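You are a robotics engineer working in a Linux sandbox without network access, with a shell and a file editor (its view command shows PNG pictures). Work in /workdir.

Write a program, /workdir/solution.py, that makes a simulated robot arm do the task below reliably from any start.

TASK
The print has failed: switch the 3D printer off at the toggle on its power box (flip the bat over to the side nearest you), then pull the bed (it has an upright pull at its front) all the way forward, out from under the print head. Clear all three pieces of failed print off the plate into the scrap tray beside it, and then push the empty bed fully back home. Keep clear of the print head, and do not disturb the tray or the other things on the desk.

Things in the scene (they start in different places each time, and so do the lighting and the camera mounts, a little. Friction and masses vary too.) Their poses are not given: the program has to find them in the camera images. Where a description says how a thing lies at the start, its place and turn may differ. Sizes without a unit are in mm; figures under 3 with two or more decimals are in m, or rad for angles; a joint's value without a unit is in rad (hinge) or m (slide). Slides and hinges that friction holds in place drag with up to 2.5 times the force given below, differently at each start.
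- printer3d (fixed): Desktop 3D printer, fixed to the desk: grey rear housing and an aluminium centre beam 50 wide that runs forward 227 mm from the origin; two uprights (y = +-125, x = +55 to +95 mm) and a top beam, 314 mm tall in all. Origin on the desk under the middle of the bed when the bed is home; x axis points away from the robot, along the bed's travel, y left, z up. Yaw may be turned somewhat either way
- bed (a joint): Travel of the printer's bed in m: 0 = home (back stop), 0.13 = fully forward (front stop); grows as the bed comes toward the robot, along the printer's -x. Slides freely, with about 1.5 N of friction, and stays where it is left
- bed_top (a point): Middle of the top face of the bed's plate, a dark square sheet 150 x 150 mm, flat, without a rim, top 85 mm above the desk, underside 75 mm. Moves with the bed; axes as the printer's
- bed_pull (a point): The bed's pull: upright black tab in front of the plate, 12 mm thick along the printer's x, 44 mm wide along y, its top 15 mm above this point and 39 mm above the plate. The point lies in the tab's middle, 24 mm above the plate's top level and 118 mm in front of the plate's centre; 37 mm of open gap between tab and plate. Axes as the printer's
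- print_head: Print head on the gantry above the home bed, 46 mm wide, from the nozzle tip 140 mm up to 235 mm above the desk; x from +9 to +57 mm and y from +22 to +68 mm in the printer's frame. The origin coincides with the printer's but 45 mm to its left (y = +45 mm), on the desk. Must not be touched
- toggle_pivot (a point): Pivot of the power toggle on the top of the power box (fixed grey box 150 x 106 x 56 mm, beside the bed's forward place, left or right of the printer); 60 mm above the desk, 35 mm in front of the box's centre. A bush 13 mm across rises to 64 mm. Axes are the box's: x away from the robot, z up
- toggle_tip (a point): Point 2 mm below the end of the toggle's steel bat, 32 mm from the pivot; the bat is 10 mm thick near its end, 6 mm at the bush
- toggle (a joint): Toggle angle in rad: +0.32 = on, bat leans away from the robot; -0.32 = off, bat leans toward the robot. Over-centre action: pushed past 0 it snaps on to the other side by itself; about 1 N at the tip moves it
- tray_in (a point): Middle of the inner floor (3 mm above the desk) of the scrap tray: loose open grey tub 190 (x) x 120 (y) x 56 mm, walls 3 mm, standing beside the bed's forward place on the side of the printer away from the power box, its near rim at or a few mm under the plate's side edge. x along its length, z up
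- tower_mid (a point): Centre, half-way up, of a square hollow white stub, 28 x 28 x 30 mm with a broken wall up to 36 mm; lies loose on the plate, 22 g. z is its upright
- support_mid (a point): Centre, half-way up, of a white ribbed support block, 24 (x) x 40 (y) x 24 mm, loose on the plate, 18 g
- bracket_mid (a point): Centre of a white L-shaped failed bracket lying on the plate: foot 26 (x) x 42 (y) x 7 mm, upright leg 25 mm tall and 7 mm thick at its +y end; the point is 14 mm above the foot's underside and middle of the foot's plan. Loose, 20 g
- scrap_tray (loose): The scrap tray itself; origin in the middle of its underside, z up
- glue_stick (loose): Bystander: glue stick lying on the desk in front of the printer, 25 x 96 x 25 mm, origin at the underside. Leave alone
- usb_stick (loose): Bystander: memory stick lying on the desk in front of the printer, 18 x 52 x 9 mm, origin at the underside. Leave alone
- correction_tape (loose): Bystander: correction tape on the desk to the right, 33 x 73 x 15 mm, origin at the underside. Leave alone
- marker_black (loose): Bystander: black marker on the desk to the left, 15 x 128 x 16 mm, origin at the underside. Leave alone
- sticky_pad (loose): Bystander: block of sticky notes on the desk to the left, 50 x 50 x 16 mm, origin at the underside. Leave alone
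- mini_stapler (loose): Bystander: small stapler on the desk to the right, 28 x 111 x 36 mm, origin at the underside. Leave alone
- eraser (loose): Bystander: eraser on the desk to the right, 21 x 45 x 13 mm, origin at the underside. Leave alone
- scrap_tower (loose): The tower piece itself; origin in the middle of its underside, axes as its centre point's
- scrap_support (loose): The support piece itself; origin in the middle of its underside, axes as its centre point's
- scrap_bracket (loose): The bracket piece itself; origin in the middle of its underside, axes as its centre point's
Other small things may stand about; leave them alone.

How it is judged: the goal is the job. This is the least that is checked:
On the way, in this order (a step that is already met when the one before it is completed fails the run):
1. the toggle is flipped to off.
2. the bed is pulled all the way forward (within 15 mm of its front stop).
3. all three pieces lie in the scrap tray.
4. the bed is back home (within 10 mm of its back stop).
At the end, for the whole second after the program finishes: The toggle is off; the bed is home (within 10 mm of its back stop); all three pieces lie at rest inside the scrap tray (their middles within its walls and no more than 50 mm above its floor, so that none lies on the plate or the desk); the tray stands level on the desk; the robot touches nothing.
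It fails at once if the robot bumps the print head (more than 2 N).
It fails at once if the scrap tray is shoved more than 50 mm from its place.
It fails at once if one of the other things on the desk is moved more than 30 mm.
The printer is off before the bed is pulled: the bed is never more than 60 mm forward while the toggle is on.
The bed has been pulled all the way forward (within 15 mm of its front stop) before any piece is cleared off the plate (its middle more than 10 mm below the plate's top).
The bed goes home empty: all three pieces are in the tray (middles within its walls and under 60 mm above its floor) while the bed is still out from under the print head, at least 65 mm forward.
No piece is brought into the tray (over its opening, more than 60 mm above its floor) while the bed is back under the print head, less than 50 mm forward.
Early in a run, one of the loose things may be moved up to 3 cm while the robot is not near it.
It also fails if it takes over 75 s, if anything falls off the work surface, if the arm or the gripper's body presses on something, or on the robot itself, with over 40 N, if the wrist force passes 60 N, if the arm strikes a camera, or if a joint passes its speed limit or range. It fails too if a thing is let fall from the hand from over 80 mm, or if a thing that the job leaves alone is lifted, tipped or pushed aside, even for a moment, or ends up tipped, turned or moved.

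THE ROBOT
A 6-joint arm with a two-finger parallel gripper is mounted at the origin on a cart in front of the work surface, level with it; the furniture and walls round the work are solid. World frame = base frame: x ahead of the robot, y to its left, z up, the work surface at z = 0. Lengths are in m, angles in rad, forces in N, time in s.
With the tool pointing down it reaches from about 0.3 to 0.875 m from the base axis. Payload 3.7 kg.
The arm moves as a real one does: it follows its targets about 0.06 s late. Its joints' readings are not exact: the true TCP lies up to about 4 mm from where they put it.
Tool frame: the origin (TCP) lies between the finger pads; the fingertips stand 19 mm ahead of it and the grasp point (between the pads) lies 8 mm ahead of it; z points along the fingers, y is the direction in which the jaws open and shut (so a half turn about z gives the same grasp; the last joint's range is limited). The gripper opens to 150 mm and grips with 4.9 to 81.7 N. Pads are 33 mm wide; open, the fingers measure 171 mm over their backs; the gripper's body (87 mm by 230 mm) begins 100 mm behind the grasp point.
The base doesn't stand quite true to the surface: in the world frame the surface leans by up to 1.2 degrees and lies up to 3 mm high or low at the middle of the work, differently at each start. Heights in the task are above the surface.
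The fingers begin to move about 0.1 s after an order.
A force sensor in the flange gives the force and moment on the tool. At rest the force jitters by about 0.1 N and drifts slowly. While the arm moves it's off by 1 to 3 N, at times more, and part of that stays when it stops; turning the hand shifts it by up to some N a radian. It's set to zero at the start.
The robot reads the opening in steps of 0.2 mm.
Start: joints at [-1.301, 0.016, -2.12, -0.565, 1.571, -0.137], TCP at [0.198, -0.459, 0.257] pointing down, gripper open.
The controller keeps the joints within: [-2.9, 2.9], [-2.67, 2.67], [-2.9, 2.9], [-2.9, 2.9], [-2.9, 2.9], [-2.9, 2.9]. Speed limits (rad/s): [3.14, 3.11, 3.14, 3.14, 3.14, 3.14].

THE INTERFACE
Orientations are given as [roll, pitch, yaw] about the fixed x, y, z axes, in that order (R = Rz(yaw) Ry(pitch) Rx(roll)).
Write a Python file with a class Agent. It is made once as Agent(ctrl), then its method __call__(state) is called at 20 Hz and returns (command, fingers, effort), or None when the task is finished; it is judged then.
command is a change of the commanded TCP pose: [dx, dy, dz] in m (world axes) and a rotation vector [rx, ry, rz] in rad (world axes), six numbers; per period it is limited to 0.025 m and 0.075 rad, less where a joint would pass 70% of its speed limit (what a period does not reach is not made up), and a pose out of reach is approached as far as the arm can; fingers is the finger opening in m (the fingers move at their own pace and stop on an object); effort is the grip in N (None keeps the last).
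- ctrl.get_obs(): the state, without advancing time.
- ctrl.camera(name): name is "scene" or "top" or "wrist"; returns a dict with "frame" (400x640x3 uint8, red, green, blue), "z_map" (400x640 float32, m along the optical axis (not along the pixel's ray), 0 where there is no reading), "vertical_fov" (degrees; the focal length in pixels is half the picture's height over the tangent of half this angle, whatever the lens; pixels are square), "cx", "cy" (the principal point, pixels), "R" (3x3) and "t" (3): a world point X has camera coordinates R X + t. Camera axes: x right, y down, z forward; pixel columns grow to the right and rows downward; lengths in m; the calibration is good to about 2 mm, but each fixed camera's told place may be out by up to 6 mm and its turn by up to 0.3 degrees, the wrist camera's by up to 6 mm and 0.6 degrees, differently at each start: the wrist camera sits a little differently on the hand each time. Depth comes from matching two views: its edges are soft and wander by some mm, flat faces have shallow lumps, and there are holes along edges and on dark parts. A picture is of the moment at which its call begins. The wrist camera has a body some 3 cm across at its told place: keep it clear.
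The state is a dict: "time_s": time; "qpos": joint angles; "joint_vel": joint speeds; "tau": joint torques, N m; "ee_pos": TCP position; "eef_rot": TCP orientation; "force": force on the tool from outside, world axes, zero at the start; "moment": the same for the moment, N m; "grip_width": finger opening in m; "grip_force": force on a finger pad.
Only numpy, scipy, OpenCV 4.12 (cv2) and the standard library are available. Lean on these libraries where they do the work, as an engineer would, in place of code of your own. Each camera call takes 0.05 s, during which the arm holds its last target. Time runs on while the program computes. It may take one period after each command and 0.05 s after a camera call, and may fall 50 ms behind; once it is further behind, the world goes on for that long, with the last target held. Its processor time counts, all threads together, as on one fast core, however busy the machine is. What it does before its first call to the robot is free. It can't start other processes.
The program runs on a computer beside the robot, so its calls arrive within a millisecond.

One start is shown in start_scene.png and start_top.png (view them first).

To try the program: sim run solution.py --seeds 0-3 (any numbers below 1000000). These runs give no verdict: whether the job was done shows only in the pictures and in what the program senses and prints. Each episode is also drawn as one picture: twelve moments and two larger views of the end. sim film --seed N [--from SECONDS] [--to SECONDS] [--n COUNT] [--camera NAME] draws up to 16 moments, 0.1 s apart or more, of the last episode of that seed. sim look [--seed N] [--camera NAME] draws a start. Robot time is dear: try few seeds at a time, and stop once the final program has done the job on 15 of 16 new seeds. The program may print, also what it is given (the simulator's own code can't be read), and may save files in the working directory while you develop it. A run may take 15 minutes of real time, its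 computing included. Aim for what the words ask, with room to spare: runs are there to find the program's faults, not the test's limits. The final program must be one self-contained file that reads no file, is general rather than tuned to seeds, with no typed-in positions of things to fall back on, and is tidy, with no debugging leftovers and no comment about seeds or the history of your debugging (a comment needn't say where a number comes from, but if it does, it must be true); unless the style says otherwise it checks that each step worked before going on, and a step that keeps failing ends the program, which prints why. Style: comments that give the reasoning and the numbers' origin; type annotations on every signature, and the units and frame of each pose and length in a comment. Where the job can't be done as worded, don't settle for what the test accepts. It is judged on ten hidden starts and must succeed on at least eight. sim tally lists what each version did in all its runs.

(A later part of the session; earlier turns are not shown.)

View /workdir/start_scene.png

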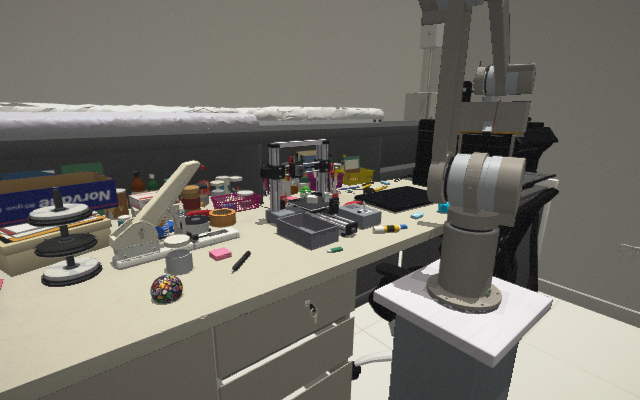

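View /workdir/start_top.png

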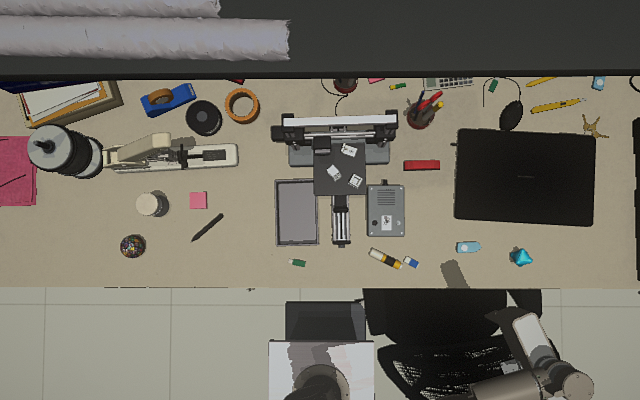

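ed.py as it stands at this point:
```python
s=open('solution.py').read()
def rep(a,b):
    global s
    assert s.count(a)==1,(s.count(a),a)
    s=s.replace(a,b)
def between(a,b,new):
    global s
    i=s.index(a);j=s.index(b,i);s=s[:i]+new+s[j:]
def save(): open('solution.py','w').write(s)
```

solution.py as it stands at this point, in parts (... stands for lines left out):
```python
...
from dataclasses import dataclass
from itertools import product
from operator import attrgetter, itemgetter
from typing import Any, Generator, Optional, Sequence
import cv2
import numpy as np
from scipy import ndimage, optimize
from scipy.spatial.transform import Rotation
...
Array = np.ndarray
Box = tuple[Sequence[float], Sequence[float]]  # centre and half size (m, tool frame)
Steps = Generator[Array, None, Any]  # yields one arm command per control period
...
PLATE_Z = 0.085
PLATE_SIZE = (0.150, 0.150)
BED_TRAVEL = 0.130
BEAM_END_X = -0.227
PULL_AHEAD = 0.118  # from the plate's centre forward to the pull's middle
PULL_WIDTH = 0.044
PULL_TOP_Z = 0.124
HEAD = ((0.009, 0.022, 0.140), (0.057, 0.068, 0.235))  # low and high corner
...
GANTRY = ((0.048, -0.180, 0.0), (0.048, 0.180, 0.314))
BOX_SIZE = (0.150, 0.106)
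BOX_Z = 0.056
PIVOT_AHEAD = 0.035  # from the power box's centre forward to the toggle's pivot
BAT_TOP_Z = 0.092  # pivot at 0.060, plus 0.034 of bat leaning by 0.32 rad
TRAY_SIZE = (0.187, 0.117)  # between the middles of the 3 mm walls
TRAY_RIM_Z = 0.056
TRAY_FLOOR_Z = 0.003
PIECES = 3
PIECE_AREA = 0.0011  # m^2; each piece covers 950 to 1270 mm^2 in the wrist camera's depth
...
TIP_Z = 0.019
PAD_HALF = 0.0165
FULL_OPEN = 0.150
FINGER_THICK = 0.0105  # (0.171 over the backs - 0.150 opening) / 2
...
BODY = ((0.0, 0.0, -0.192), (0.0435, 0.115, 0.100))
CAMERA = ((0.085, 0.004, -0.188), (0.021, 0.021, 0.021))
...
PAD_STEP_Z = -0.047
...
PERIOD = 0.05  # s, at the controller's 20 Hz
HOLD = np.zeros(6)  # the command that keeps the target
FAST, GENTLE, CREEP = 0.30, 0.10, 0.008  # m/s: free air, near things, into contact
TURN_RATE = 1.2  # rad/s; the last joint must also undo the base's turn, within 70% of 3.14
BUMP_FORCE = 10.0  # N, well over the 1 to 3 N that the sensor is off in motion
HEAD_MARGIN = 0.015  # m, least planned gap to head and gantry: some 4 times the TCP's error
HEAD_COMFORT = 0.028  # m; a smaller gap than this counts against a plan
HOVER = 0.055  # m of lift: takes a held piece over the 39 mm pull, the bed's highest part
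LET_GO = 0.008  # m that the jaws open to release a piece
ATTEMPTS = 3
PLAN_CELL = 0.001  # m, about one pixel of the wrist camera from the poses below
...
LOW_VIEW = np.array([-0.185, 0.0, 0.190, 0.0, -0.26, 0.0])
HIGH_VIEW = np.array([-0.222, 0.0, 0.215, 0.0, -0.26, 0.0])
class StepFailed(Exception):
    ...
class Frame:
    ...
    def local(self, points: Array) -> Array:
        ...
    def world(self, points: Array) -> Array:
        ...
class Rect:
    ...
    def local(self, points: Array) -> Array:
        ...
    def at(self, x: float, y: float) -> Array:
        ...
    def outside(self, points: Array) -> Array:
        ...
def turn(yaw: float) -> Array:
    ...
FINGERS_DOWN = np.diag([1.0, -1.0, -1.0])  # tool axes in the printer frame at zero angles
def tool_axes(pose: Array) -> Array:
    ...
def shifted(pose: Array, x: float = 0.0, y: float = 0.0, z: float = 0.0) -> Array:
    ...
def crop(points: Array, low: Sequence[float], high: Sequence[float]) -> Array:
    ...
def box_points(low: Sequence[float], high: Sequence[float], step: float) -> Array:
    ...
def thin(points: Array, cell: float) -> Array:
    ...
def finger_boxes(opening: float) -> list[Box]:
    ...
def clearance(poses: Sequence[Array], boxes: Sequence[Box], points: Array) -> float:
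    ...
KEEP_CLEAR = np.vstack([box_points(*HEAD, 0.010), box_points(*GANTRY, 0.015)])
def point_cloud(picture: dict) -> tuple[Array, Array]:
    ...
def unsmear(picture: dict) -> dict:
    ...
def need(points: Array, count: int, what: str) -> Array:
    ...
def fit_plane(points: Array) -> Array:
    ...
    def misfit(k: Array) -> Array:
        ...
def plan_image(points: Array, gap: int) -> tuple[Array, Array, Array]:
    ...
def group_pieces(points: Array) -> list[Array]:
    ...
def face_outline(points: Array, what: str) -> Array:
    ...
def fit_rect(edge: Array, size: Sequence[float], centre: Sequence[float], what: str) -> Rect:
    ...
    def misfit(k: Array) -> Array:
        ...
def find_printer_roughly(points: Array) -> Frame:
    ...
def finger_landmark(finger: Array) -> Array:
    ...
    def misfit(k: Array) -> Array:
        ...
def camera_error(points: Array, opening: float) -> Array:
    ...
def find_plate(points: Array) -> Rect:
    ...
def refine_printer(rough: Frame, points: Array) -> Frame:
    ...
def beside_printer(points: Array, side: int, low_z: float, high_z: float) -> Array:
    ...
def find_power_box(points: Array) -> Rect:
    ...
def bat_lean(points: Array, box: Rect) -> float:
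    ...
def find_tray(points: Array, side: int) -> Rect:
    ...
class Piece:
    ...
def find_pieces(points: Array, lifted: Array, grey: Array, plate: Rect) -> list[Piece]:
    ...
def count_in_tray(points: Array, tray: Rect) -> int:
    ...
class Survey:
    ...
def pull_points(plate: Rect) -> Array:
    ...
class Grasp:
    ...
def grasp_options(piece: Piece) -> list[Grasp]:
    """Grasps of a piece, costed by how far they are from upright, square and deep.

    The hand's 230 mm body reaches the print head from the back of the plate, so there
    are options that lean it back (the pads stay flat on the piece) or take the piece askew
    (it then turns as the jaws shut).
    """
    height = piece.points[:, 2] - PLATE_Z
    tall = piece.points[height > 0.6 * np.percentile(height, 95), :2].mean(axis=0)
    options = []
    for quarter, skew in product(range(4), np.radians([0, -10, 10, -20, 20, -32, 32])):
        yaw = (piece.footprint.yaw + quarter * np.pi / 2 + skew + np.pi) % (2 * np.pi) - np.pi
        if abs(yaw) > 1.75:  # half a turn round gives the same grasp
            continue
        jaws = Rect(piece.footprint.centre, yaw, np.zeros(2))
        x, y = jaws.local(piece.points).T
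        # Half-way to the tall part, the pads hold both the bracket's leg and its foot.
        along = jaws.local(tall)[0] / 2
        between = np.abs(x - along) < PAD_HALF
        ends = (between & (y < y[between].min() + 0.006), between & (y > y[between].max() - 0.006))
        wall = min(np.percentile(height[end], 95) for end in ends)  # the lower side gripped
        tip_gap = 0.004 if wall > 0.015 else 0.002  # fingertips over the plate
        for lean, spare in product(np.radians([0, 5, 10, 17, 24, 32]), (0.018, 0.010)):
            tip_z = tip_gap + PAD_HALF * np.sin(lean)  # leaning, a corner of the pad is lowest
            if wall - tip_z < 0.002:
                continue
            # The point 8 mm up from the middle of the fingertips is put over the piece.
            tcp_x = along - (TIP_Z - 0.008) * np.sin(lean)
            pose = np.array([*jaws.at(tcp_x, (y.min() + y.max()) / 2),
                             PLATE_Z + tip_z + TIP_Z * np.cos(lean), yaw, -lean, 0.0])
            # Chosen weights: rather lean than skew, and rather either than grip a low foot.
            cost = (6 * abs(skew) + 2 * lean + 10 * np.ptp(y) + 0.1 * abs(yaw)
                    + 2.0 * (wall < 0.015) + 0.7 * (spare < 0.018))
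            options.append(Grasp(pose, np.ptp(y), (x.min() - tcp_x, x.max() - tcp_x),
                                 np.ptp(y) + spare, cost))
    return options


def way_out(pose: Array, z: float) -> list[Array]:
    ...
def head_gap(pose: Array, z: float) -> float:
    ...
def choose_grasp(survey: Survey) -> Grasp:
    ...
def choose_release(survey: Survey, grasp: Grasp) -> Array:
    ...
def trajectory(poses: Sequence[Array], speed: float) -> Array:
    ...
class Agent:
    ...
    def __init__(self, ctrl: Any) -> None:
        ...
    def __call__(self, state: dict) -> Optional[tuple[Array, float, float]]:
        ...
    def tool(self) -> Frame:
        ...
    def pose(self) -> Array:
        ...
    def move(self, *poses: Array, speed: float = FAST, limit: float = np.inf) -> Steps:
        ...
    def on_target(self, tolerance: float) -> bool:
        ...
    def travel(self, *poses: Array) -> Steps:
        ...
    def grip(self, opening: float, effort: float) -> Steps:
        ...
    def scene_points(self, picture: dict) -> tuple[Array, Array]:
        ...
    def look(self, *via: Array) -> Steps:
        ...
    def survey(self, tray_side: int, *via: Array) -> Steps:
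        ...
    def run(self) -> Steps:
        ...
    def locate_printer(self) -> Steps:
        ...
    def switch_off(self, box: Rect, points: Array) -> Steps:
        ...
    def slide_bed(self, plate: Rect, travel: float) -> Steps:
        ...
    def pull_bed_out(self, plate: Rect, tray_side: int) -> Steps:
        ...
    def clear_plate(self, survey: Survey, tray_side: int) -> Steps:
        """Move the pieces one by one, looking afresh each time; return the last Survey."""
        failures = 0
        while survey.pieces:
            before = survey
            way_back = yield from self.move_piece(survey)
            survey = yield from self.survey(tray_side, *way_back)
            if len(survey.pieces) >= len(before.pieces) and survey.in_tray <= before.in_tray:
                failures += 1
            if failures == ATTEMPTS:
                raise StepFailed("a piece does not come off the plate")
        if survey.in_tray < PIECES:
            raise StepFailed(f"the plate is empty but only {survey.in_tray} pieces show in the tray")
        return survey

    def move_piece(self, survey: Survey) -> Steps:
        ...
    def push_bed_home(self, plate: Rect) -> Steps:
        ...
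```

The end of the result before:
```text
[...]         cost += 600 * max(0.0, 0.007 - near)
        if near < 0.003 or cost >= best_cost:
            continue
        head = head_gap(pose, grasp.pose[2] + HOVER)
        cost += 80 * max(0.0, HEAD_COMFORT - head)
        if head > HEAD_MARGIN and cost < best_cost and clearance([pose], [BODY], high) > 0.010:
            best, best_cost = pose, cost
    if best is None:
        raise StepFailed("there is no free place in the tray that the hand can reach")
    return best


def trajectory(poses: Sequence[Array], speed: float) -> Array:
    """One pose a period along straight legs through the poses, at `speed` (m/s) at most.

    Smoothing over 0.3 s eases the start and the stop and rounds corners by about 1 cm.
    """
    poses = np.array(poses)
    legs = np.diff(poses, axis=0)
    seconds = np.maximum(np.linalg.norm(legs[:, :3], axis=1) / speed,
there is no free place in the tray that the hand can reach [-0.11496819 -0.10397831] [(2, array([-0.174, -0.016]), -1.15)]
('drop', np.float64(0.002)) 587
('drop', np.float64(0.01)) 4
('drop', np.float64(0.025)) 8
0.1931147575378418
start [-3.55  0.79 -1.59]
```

```bash
cd /workdir; python3 - <<'E'
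from ed import *
rep("the plate is empty but only {survey.in_tray} pieces show in the tray","the plate is empty but the tray shows only {survey.in_tray} pieces")
rep("rather lean than skew, and rather either than grip a low foot.","leaning is safer than a skew or than gripping the bracket's foot.")
save()
E
sim run solution.py --seeds 100-107
```

```text
seed 100: ran (45.6 s, 0.9 s of it while the program computed)
  peaks (forces smoothed over 0.04 s; joint_speed as a share of its limit): {'wrist_N': 21.5, 'joint_speed': 0.62}
  printed:
    Done: printer off, three pieces in the tray, bed home.
seed 101: ran (46.6 s, 0.8 s of it while the program computed)
  peaks (forces smoothed over 0.04 s; joint_speed as a share of its limit): {'wrist_N': 21.28, 'joint_speed': 0.63}
  printed:
    Done: printer off, three pieces in the tray, bed home.
seed 102: ran (47.48 s, 0.82 s of it while the program computed)
  peaks (forces smoothed over 0.04 s; joint_speed as a share of its limit): {'wrist_N': 20.96, 'joint_speed': 0.63}
  printed:
    Done: printer off, three pieces in the tray, bed home.
seed 103: ran (44.83 s, 0.82 s of it while the program computed)
  peaks (forces smoothed over 0.04 s; joint_speed as a share of its limit): {'wrist_N': 20.04, 'joint_speed': 0.63}
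  printed:
    Done: printer off, three pieces in the tray, bed home.
seed 104: ran (44.93 s, 0.98 s of it while the program computed)
  peaks (forces smoothed over 0.04 s; joint_speed as a share of its limit): {'wrist_N': 20.48, 'joint_speed': 0.62}
  printed:
    Done: printer off, three pieces in the tray, bed home.
seed 105: ran (45.78 s, 0.78 s of it while the program computed)
  peaks (forces smoothed over 0.04 s; joint_speed as a share of its limit): {'wrist_N': 18.08, 'joint_speed': 0.61}
  printed:
    Done: printer off, three pieces in the tray, bed home.
seed 106: ran (44.07 s, 0.87 s of it while the program computed)
  peaks (forces smoothed over 0.04 s; joint_speed as a share of its limit): {'wrist_N': 20.7, 'joint_speed': 0.59}
  printed:
    Done: printer off, three pieces in the tray, bed home.
seed 107: ran (47.48 s, 0.78 s of it while the program computed)
  peaks (forces smoothed over 0.04 s; joint_speed as a share of its limit): {'wrist_N': 21.26, 'joint_speed': 0.62}
  printed:
    Done: printer off, three pieces in the tray, bed home.
seed 100 drawn, picture: /workdir/pics/film_25_100.png
seed 101 drawn, picture: /workdir/pics/film_25_101.png
seed 102 drawn, picture: /workdir/pics/film_25_102.png
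seed 103 drawn, picture: /workdir/pics/film_25_103.png
seed 104 drawn, picture: /workdir/pics/film_25_104.png
seed 105 drawn, picture: /workdir/pics/film_25_105.png
seed 106 drawn, picture: /workdir/pics/film_25_106.png
seed 107 drawn, picture: /workdir/pics/film_25_107.png
8 run
```

```bash
cd /workdir; cat > ends.py <<'E'
import cv2,glob,sys,numpy as np
a=int(sys.argv[1]);ims=[cv2.resize(cv2.imread(glob.glob(f'pics/film_*_{s}.png')[0])[675:],None,fx=.82,fy=.82,interpolation=cv2.INTER_AREA) for s in range(a,a+8)]
cv2.imwrite('v.png',np.vstack([np.hstack(ims[i:i+2]) for i in range(0,8,2)]))
E
python3 ends.py 100
```

View /workdir/v.png

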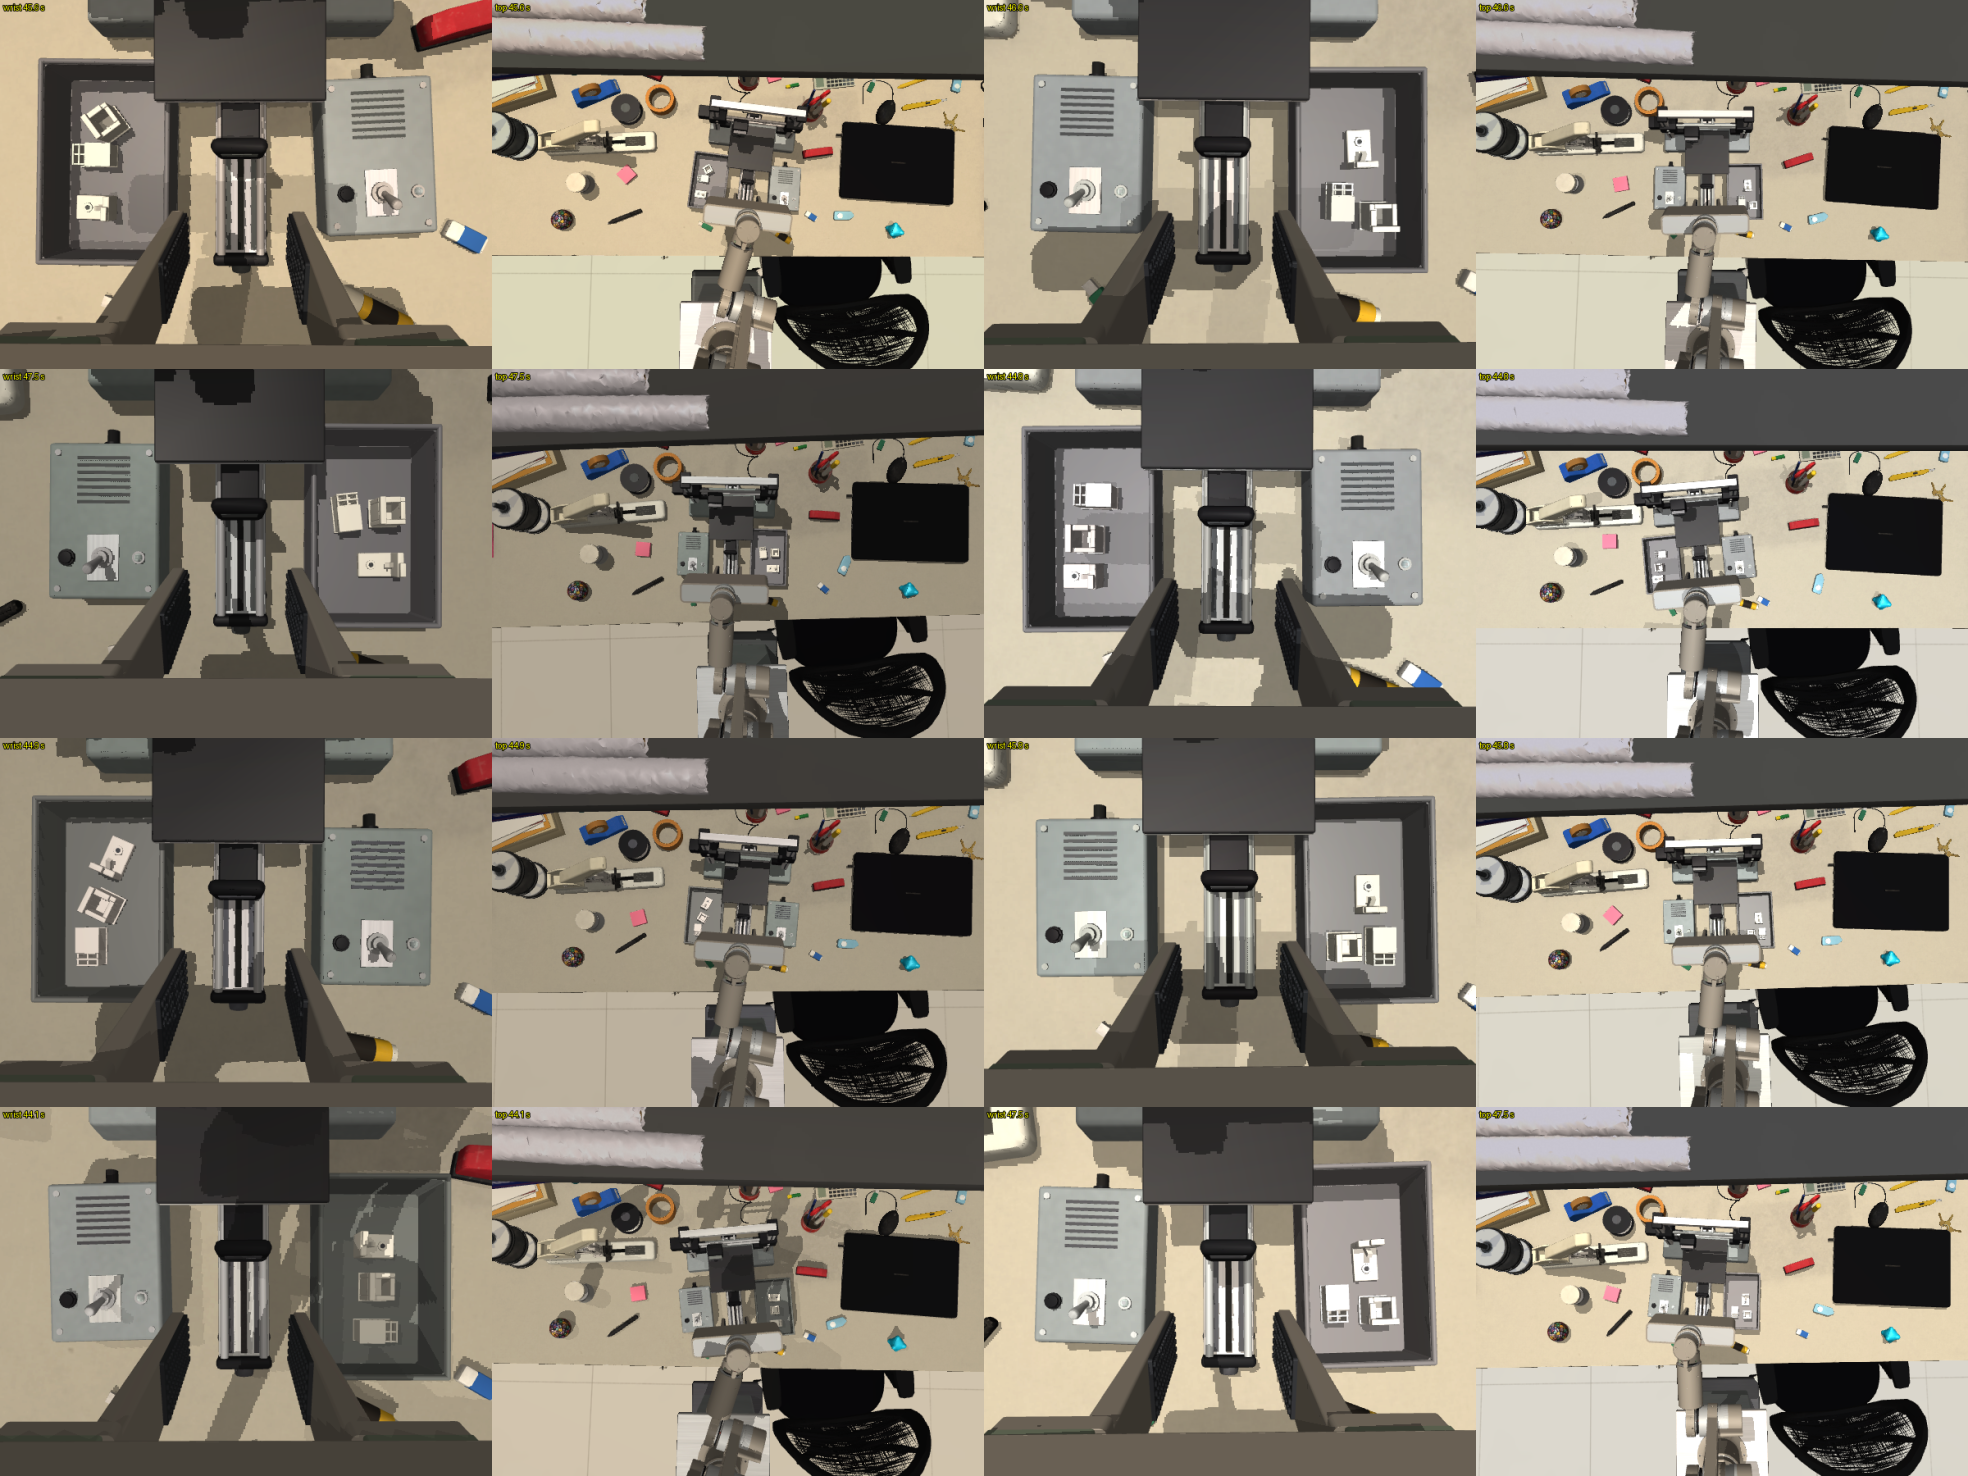

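```bash
cd /workdir; sim run solution.py --seeds 108-115 | grep -v "drawn\|printed:"; python3 ends.py 108; sim tally
```

View /workdir/v.png

```text
seed 108: ran (43.24 s, 0.89 s of it while the program computed)
  peaks (forces smoothed over 0.04 s; joint_speed as a share of its limit): {'wrist_N': 19.39, 'joint_speed': 0.65}
    Done: printer off, three pieces in the tray, bed home.
seed 109: ran (45.58 s, 0.73 s of it while the program computed)
  peaks (forces smoothed over 0.04 s; joint_speed as a share of its limit): {'wrist_N': 19.74, 'joint_speed': 0.63}
    Done: printer off, three pieces in the tray, bed home.
seed 110: ran (44.63 s, 0.73 s of it while the program computed)
  peaks (forces smoothed over 0.04 s; joint_speed as a share of its limit): {'wrist_N': 17.45, 'joint_speed': 0.65}
    Done: printer off, three pieces in the tray, bed home.
seed 111: ran (50.23 s, 0.98 s of it while the program computed)
  peaks (forces smoothed over 0.04 s; joint_speed as a share of its limit): {'wrist_N': 20.76, 'joint_speed': 0.65}
    Done: printer off, three pieces in the tray, bed home.
seed 112: ran (46.16 s, 0.81 s of it while the program computed)
  peaks (forces smoothed over 0.04 s; joint_speed as a share of its limit): {'wrist_N': 19.71, 'joint_speed': 0.61}
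    Done: printer off, three pieces in the tray, bed home.
seed 113: ran (46.53 s, 0.78 s of it while the program computed)
  peaks (forces smoothed over 0.04 s; joint_speed as a share of its limit): {'wrist_N': 17.66, 'joint_speed': 0.59}
    Done: printer off, three pieces in the tray, bed home.
seed 114: ran (46.42 s, 0.82 s of it while the program computed)
  peaks (forces smoothed over 0.04 s; joint_speed as a share of its limit): {'wrist_N': 18.76, 'joint_speed': 0.64}
    Done: printer off, three pieces in the tray, bed home.
seed 115: ran (47.46 s, 0.81 s of it while the program computed)
  peaks (forces smoothed over 0.04 s; joint_speed as a share of its limit): {'wrist_N': 20.07, 'joint_speed': 0.6}
    Done: printer off, three pieces in the tray, bed home.
8 run
version 1, cap0.py: 1 runs, on seeds 0; peak wrist force 0 N, highest fall 0 mm, largest shift of a thing to be left alone 0 mm
version 2, cap1.py: 3 runs, on seeds 0-2; peak wrist force 2 N, highest fall 0 mm, largest shift of a thing to be left alone 0 mm
version 3, dev.py: 1 runs, on seeds 0; peak wrist force 33 N, highest fall 1 mm, largest shift of a thing to be left alone 0 mm
version 4, dev.py: 3 runs, on seeds 0-2; peak wrist force 22 N, highest fall 1 mm, largest shift of a thing to be left alone 0 mm
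version 5, dev.py: 4 runs, on seeds 1,3-5; peak wrist force 22 N, highest fall 13 mm, largest shift of a thing to be left alone 0 mm
version 6, dev.py: 5 runs, on seeds 6-10; peak wrist force 22 N, highest fall 13 mm, largest shift of a thing to be left alone 0 mm
version 7, solution.py as it stands: 16 runs, on seeds 100-115; peak wrist force 22 N, highest fall 9 mm, largest shift of a thing to be left alone 0 mm
```

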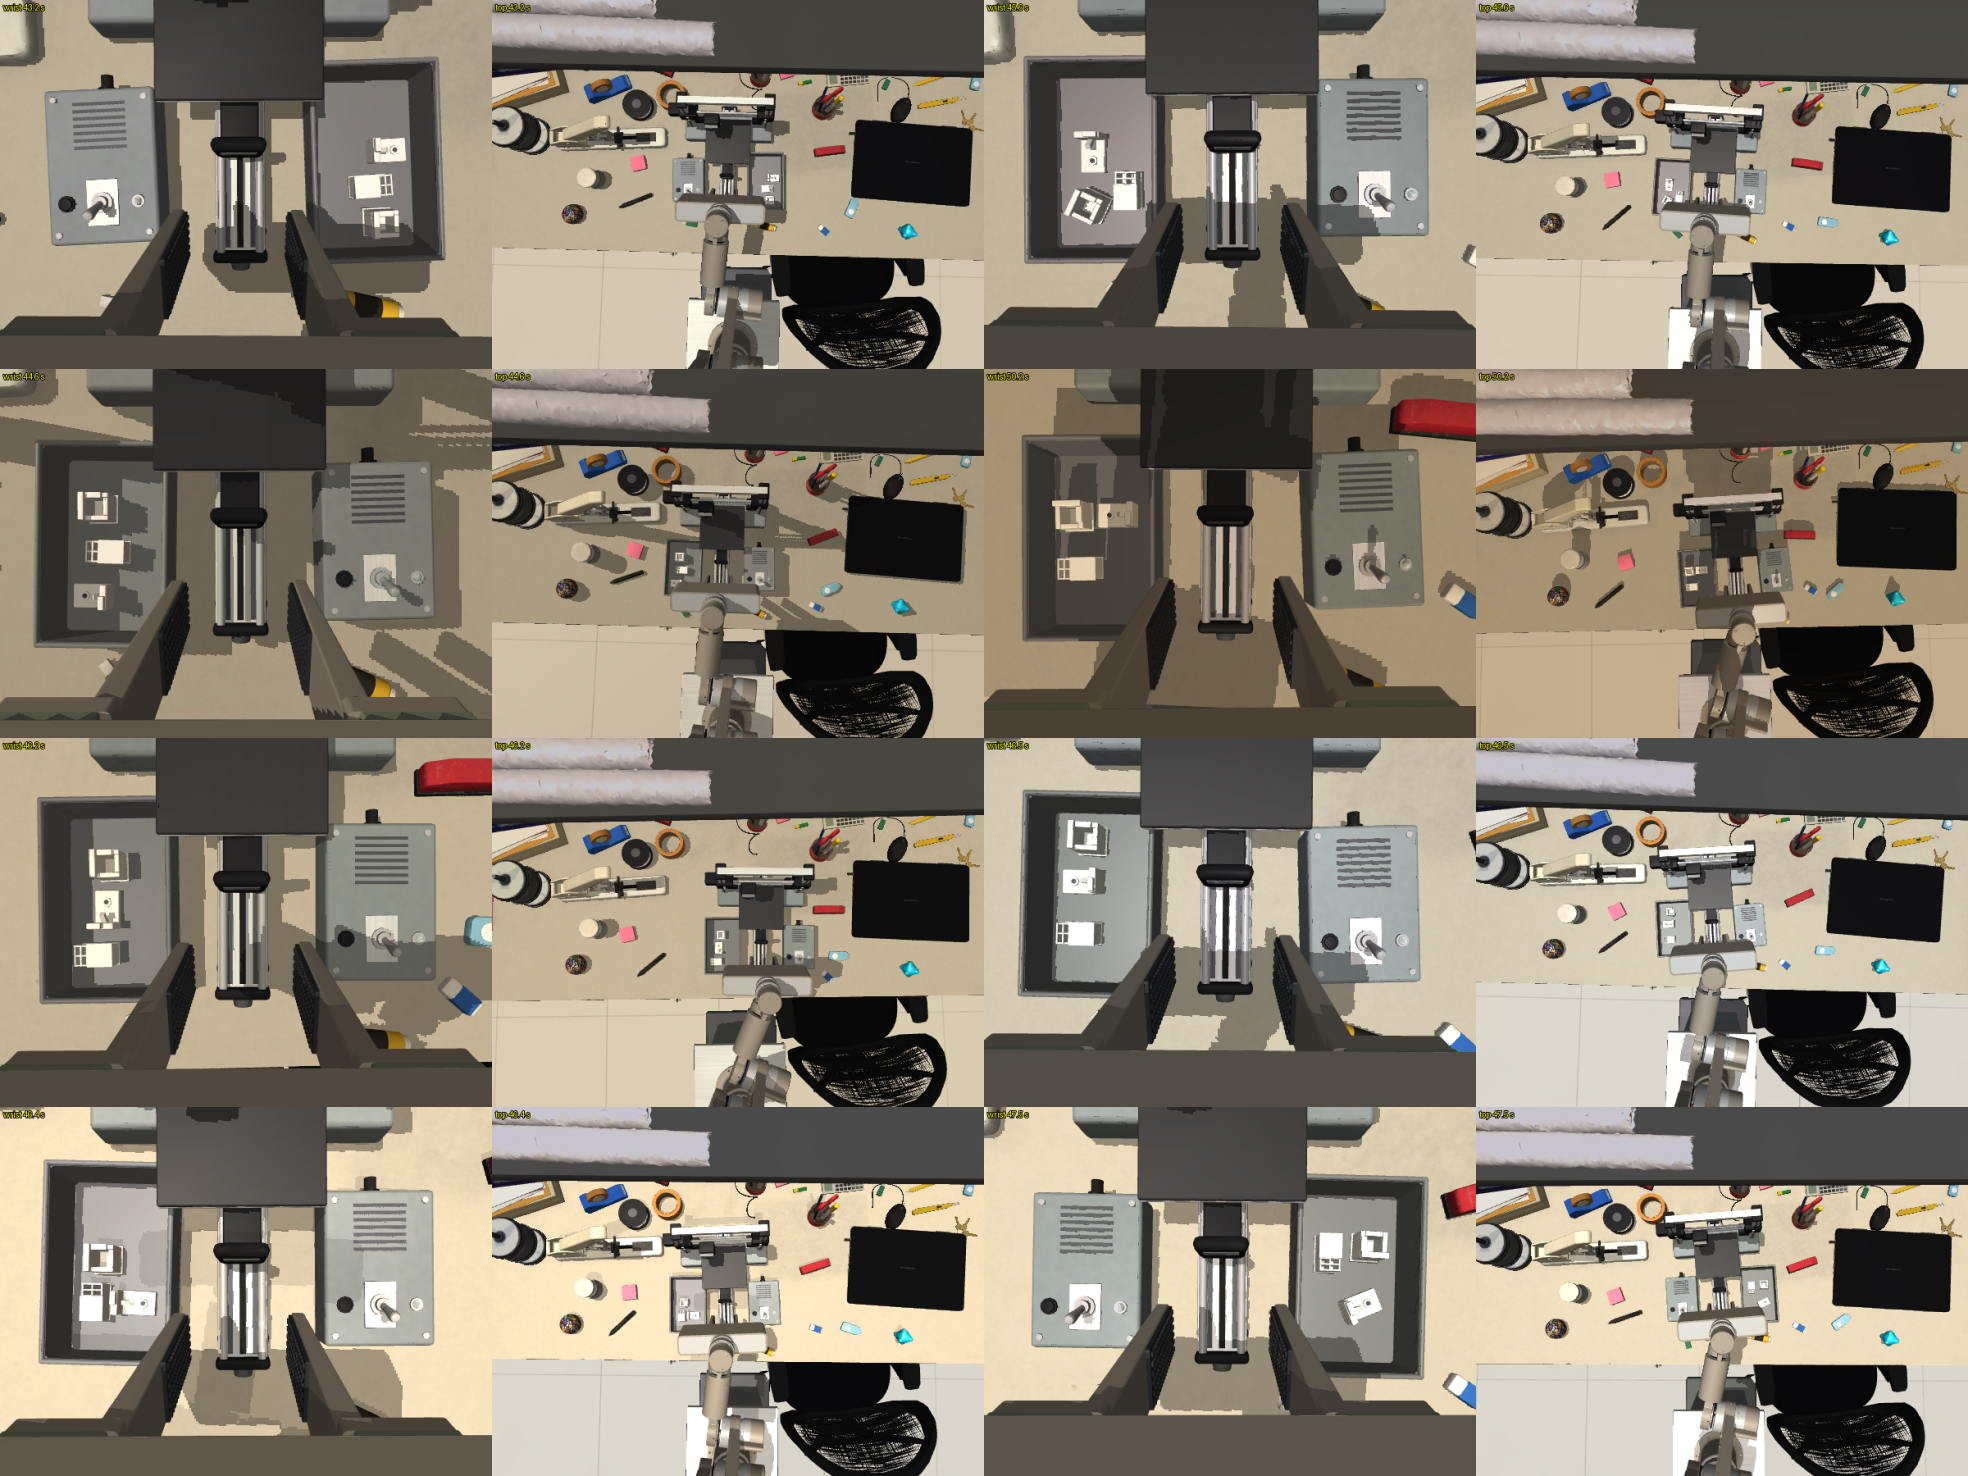

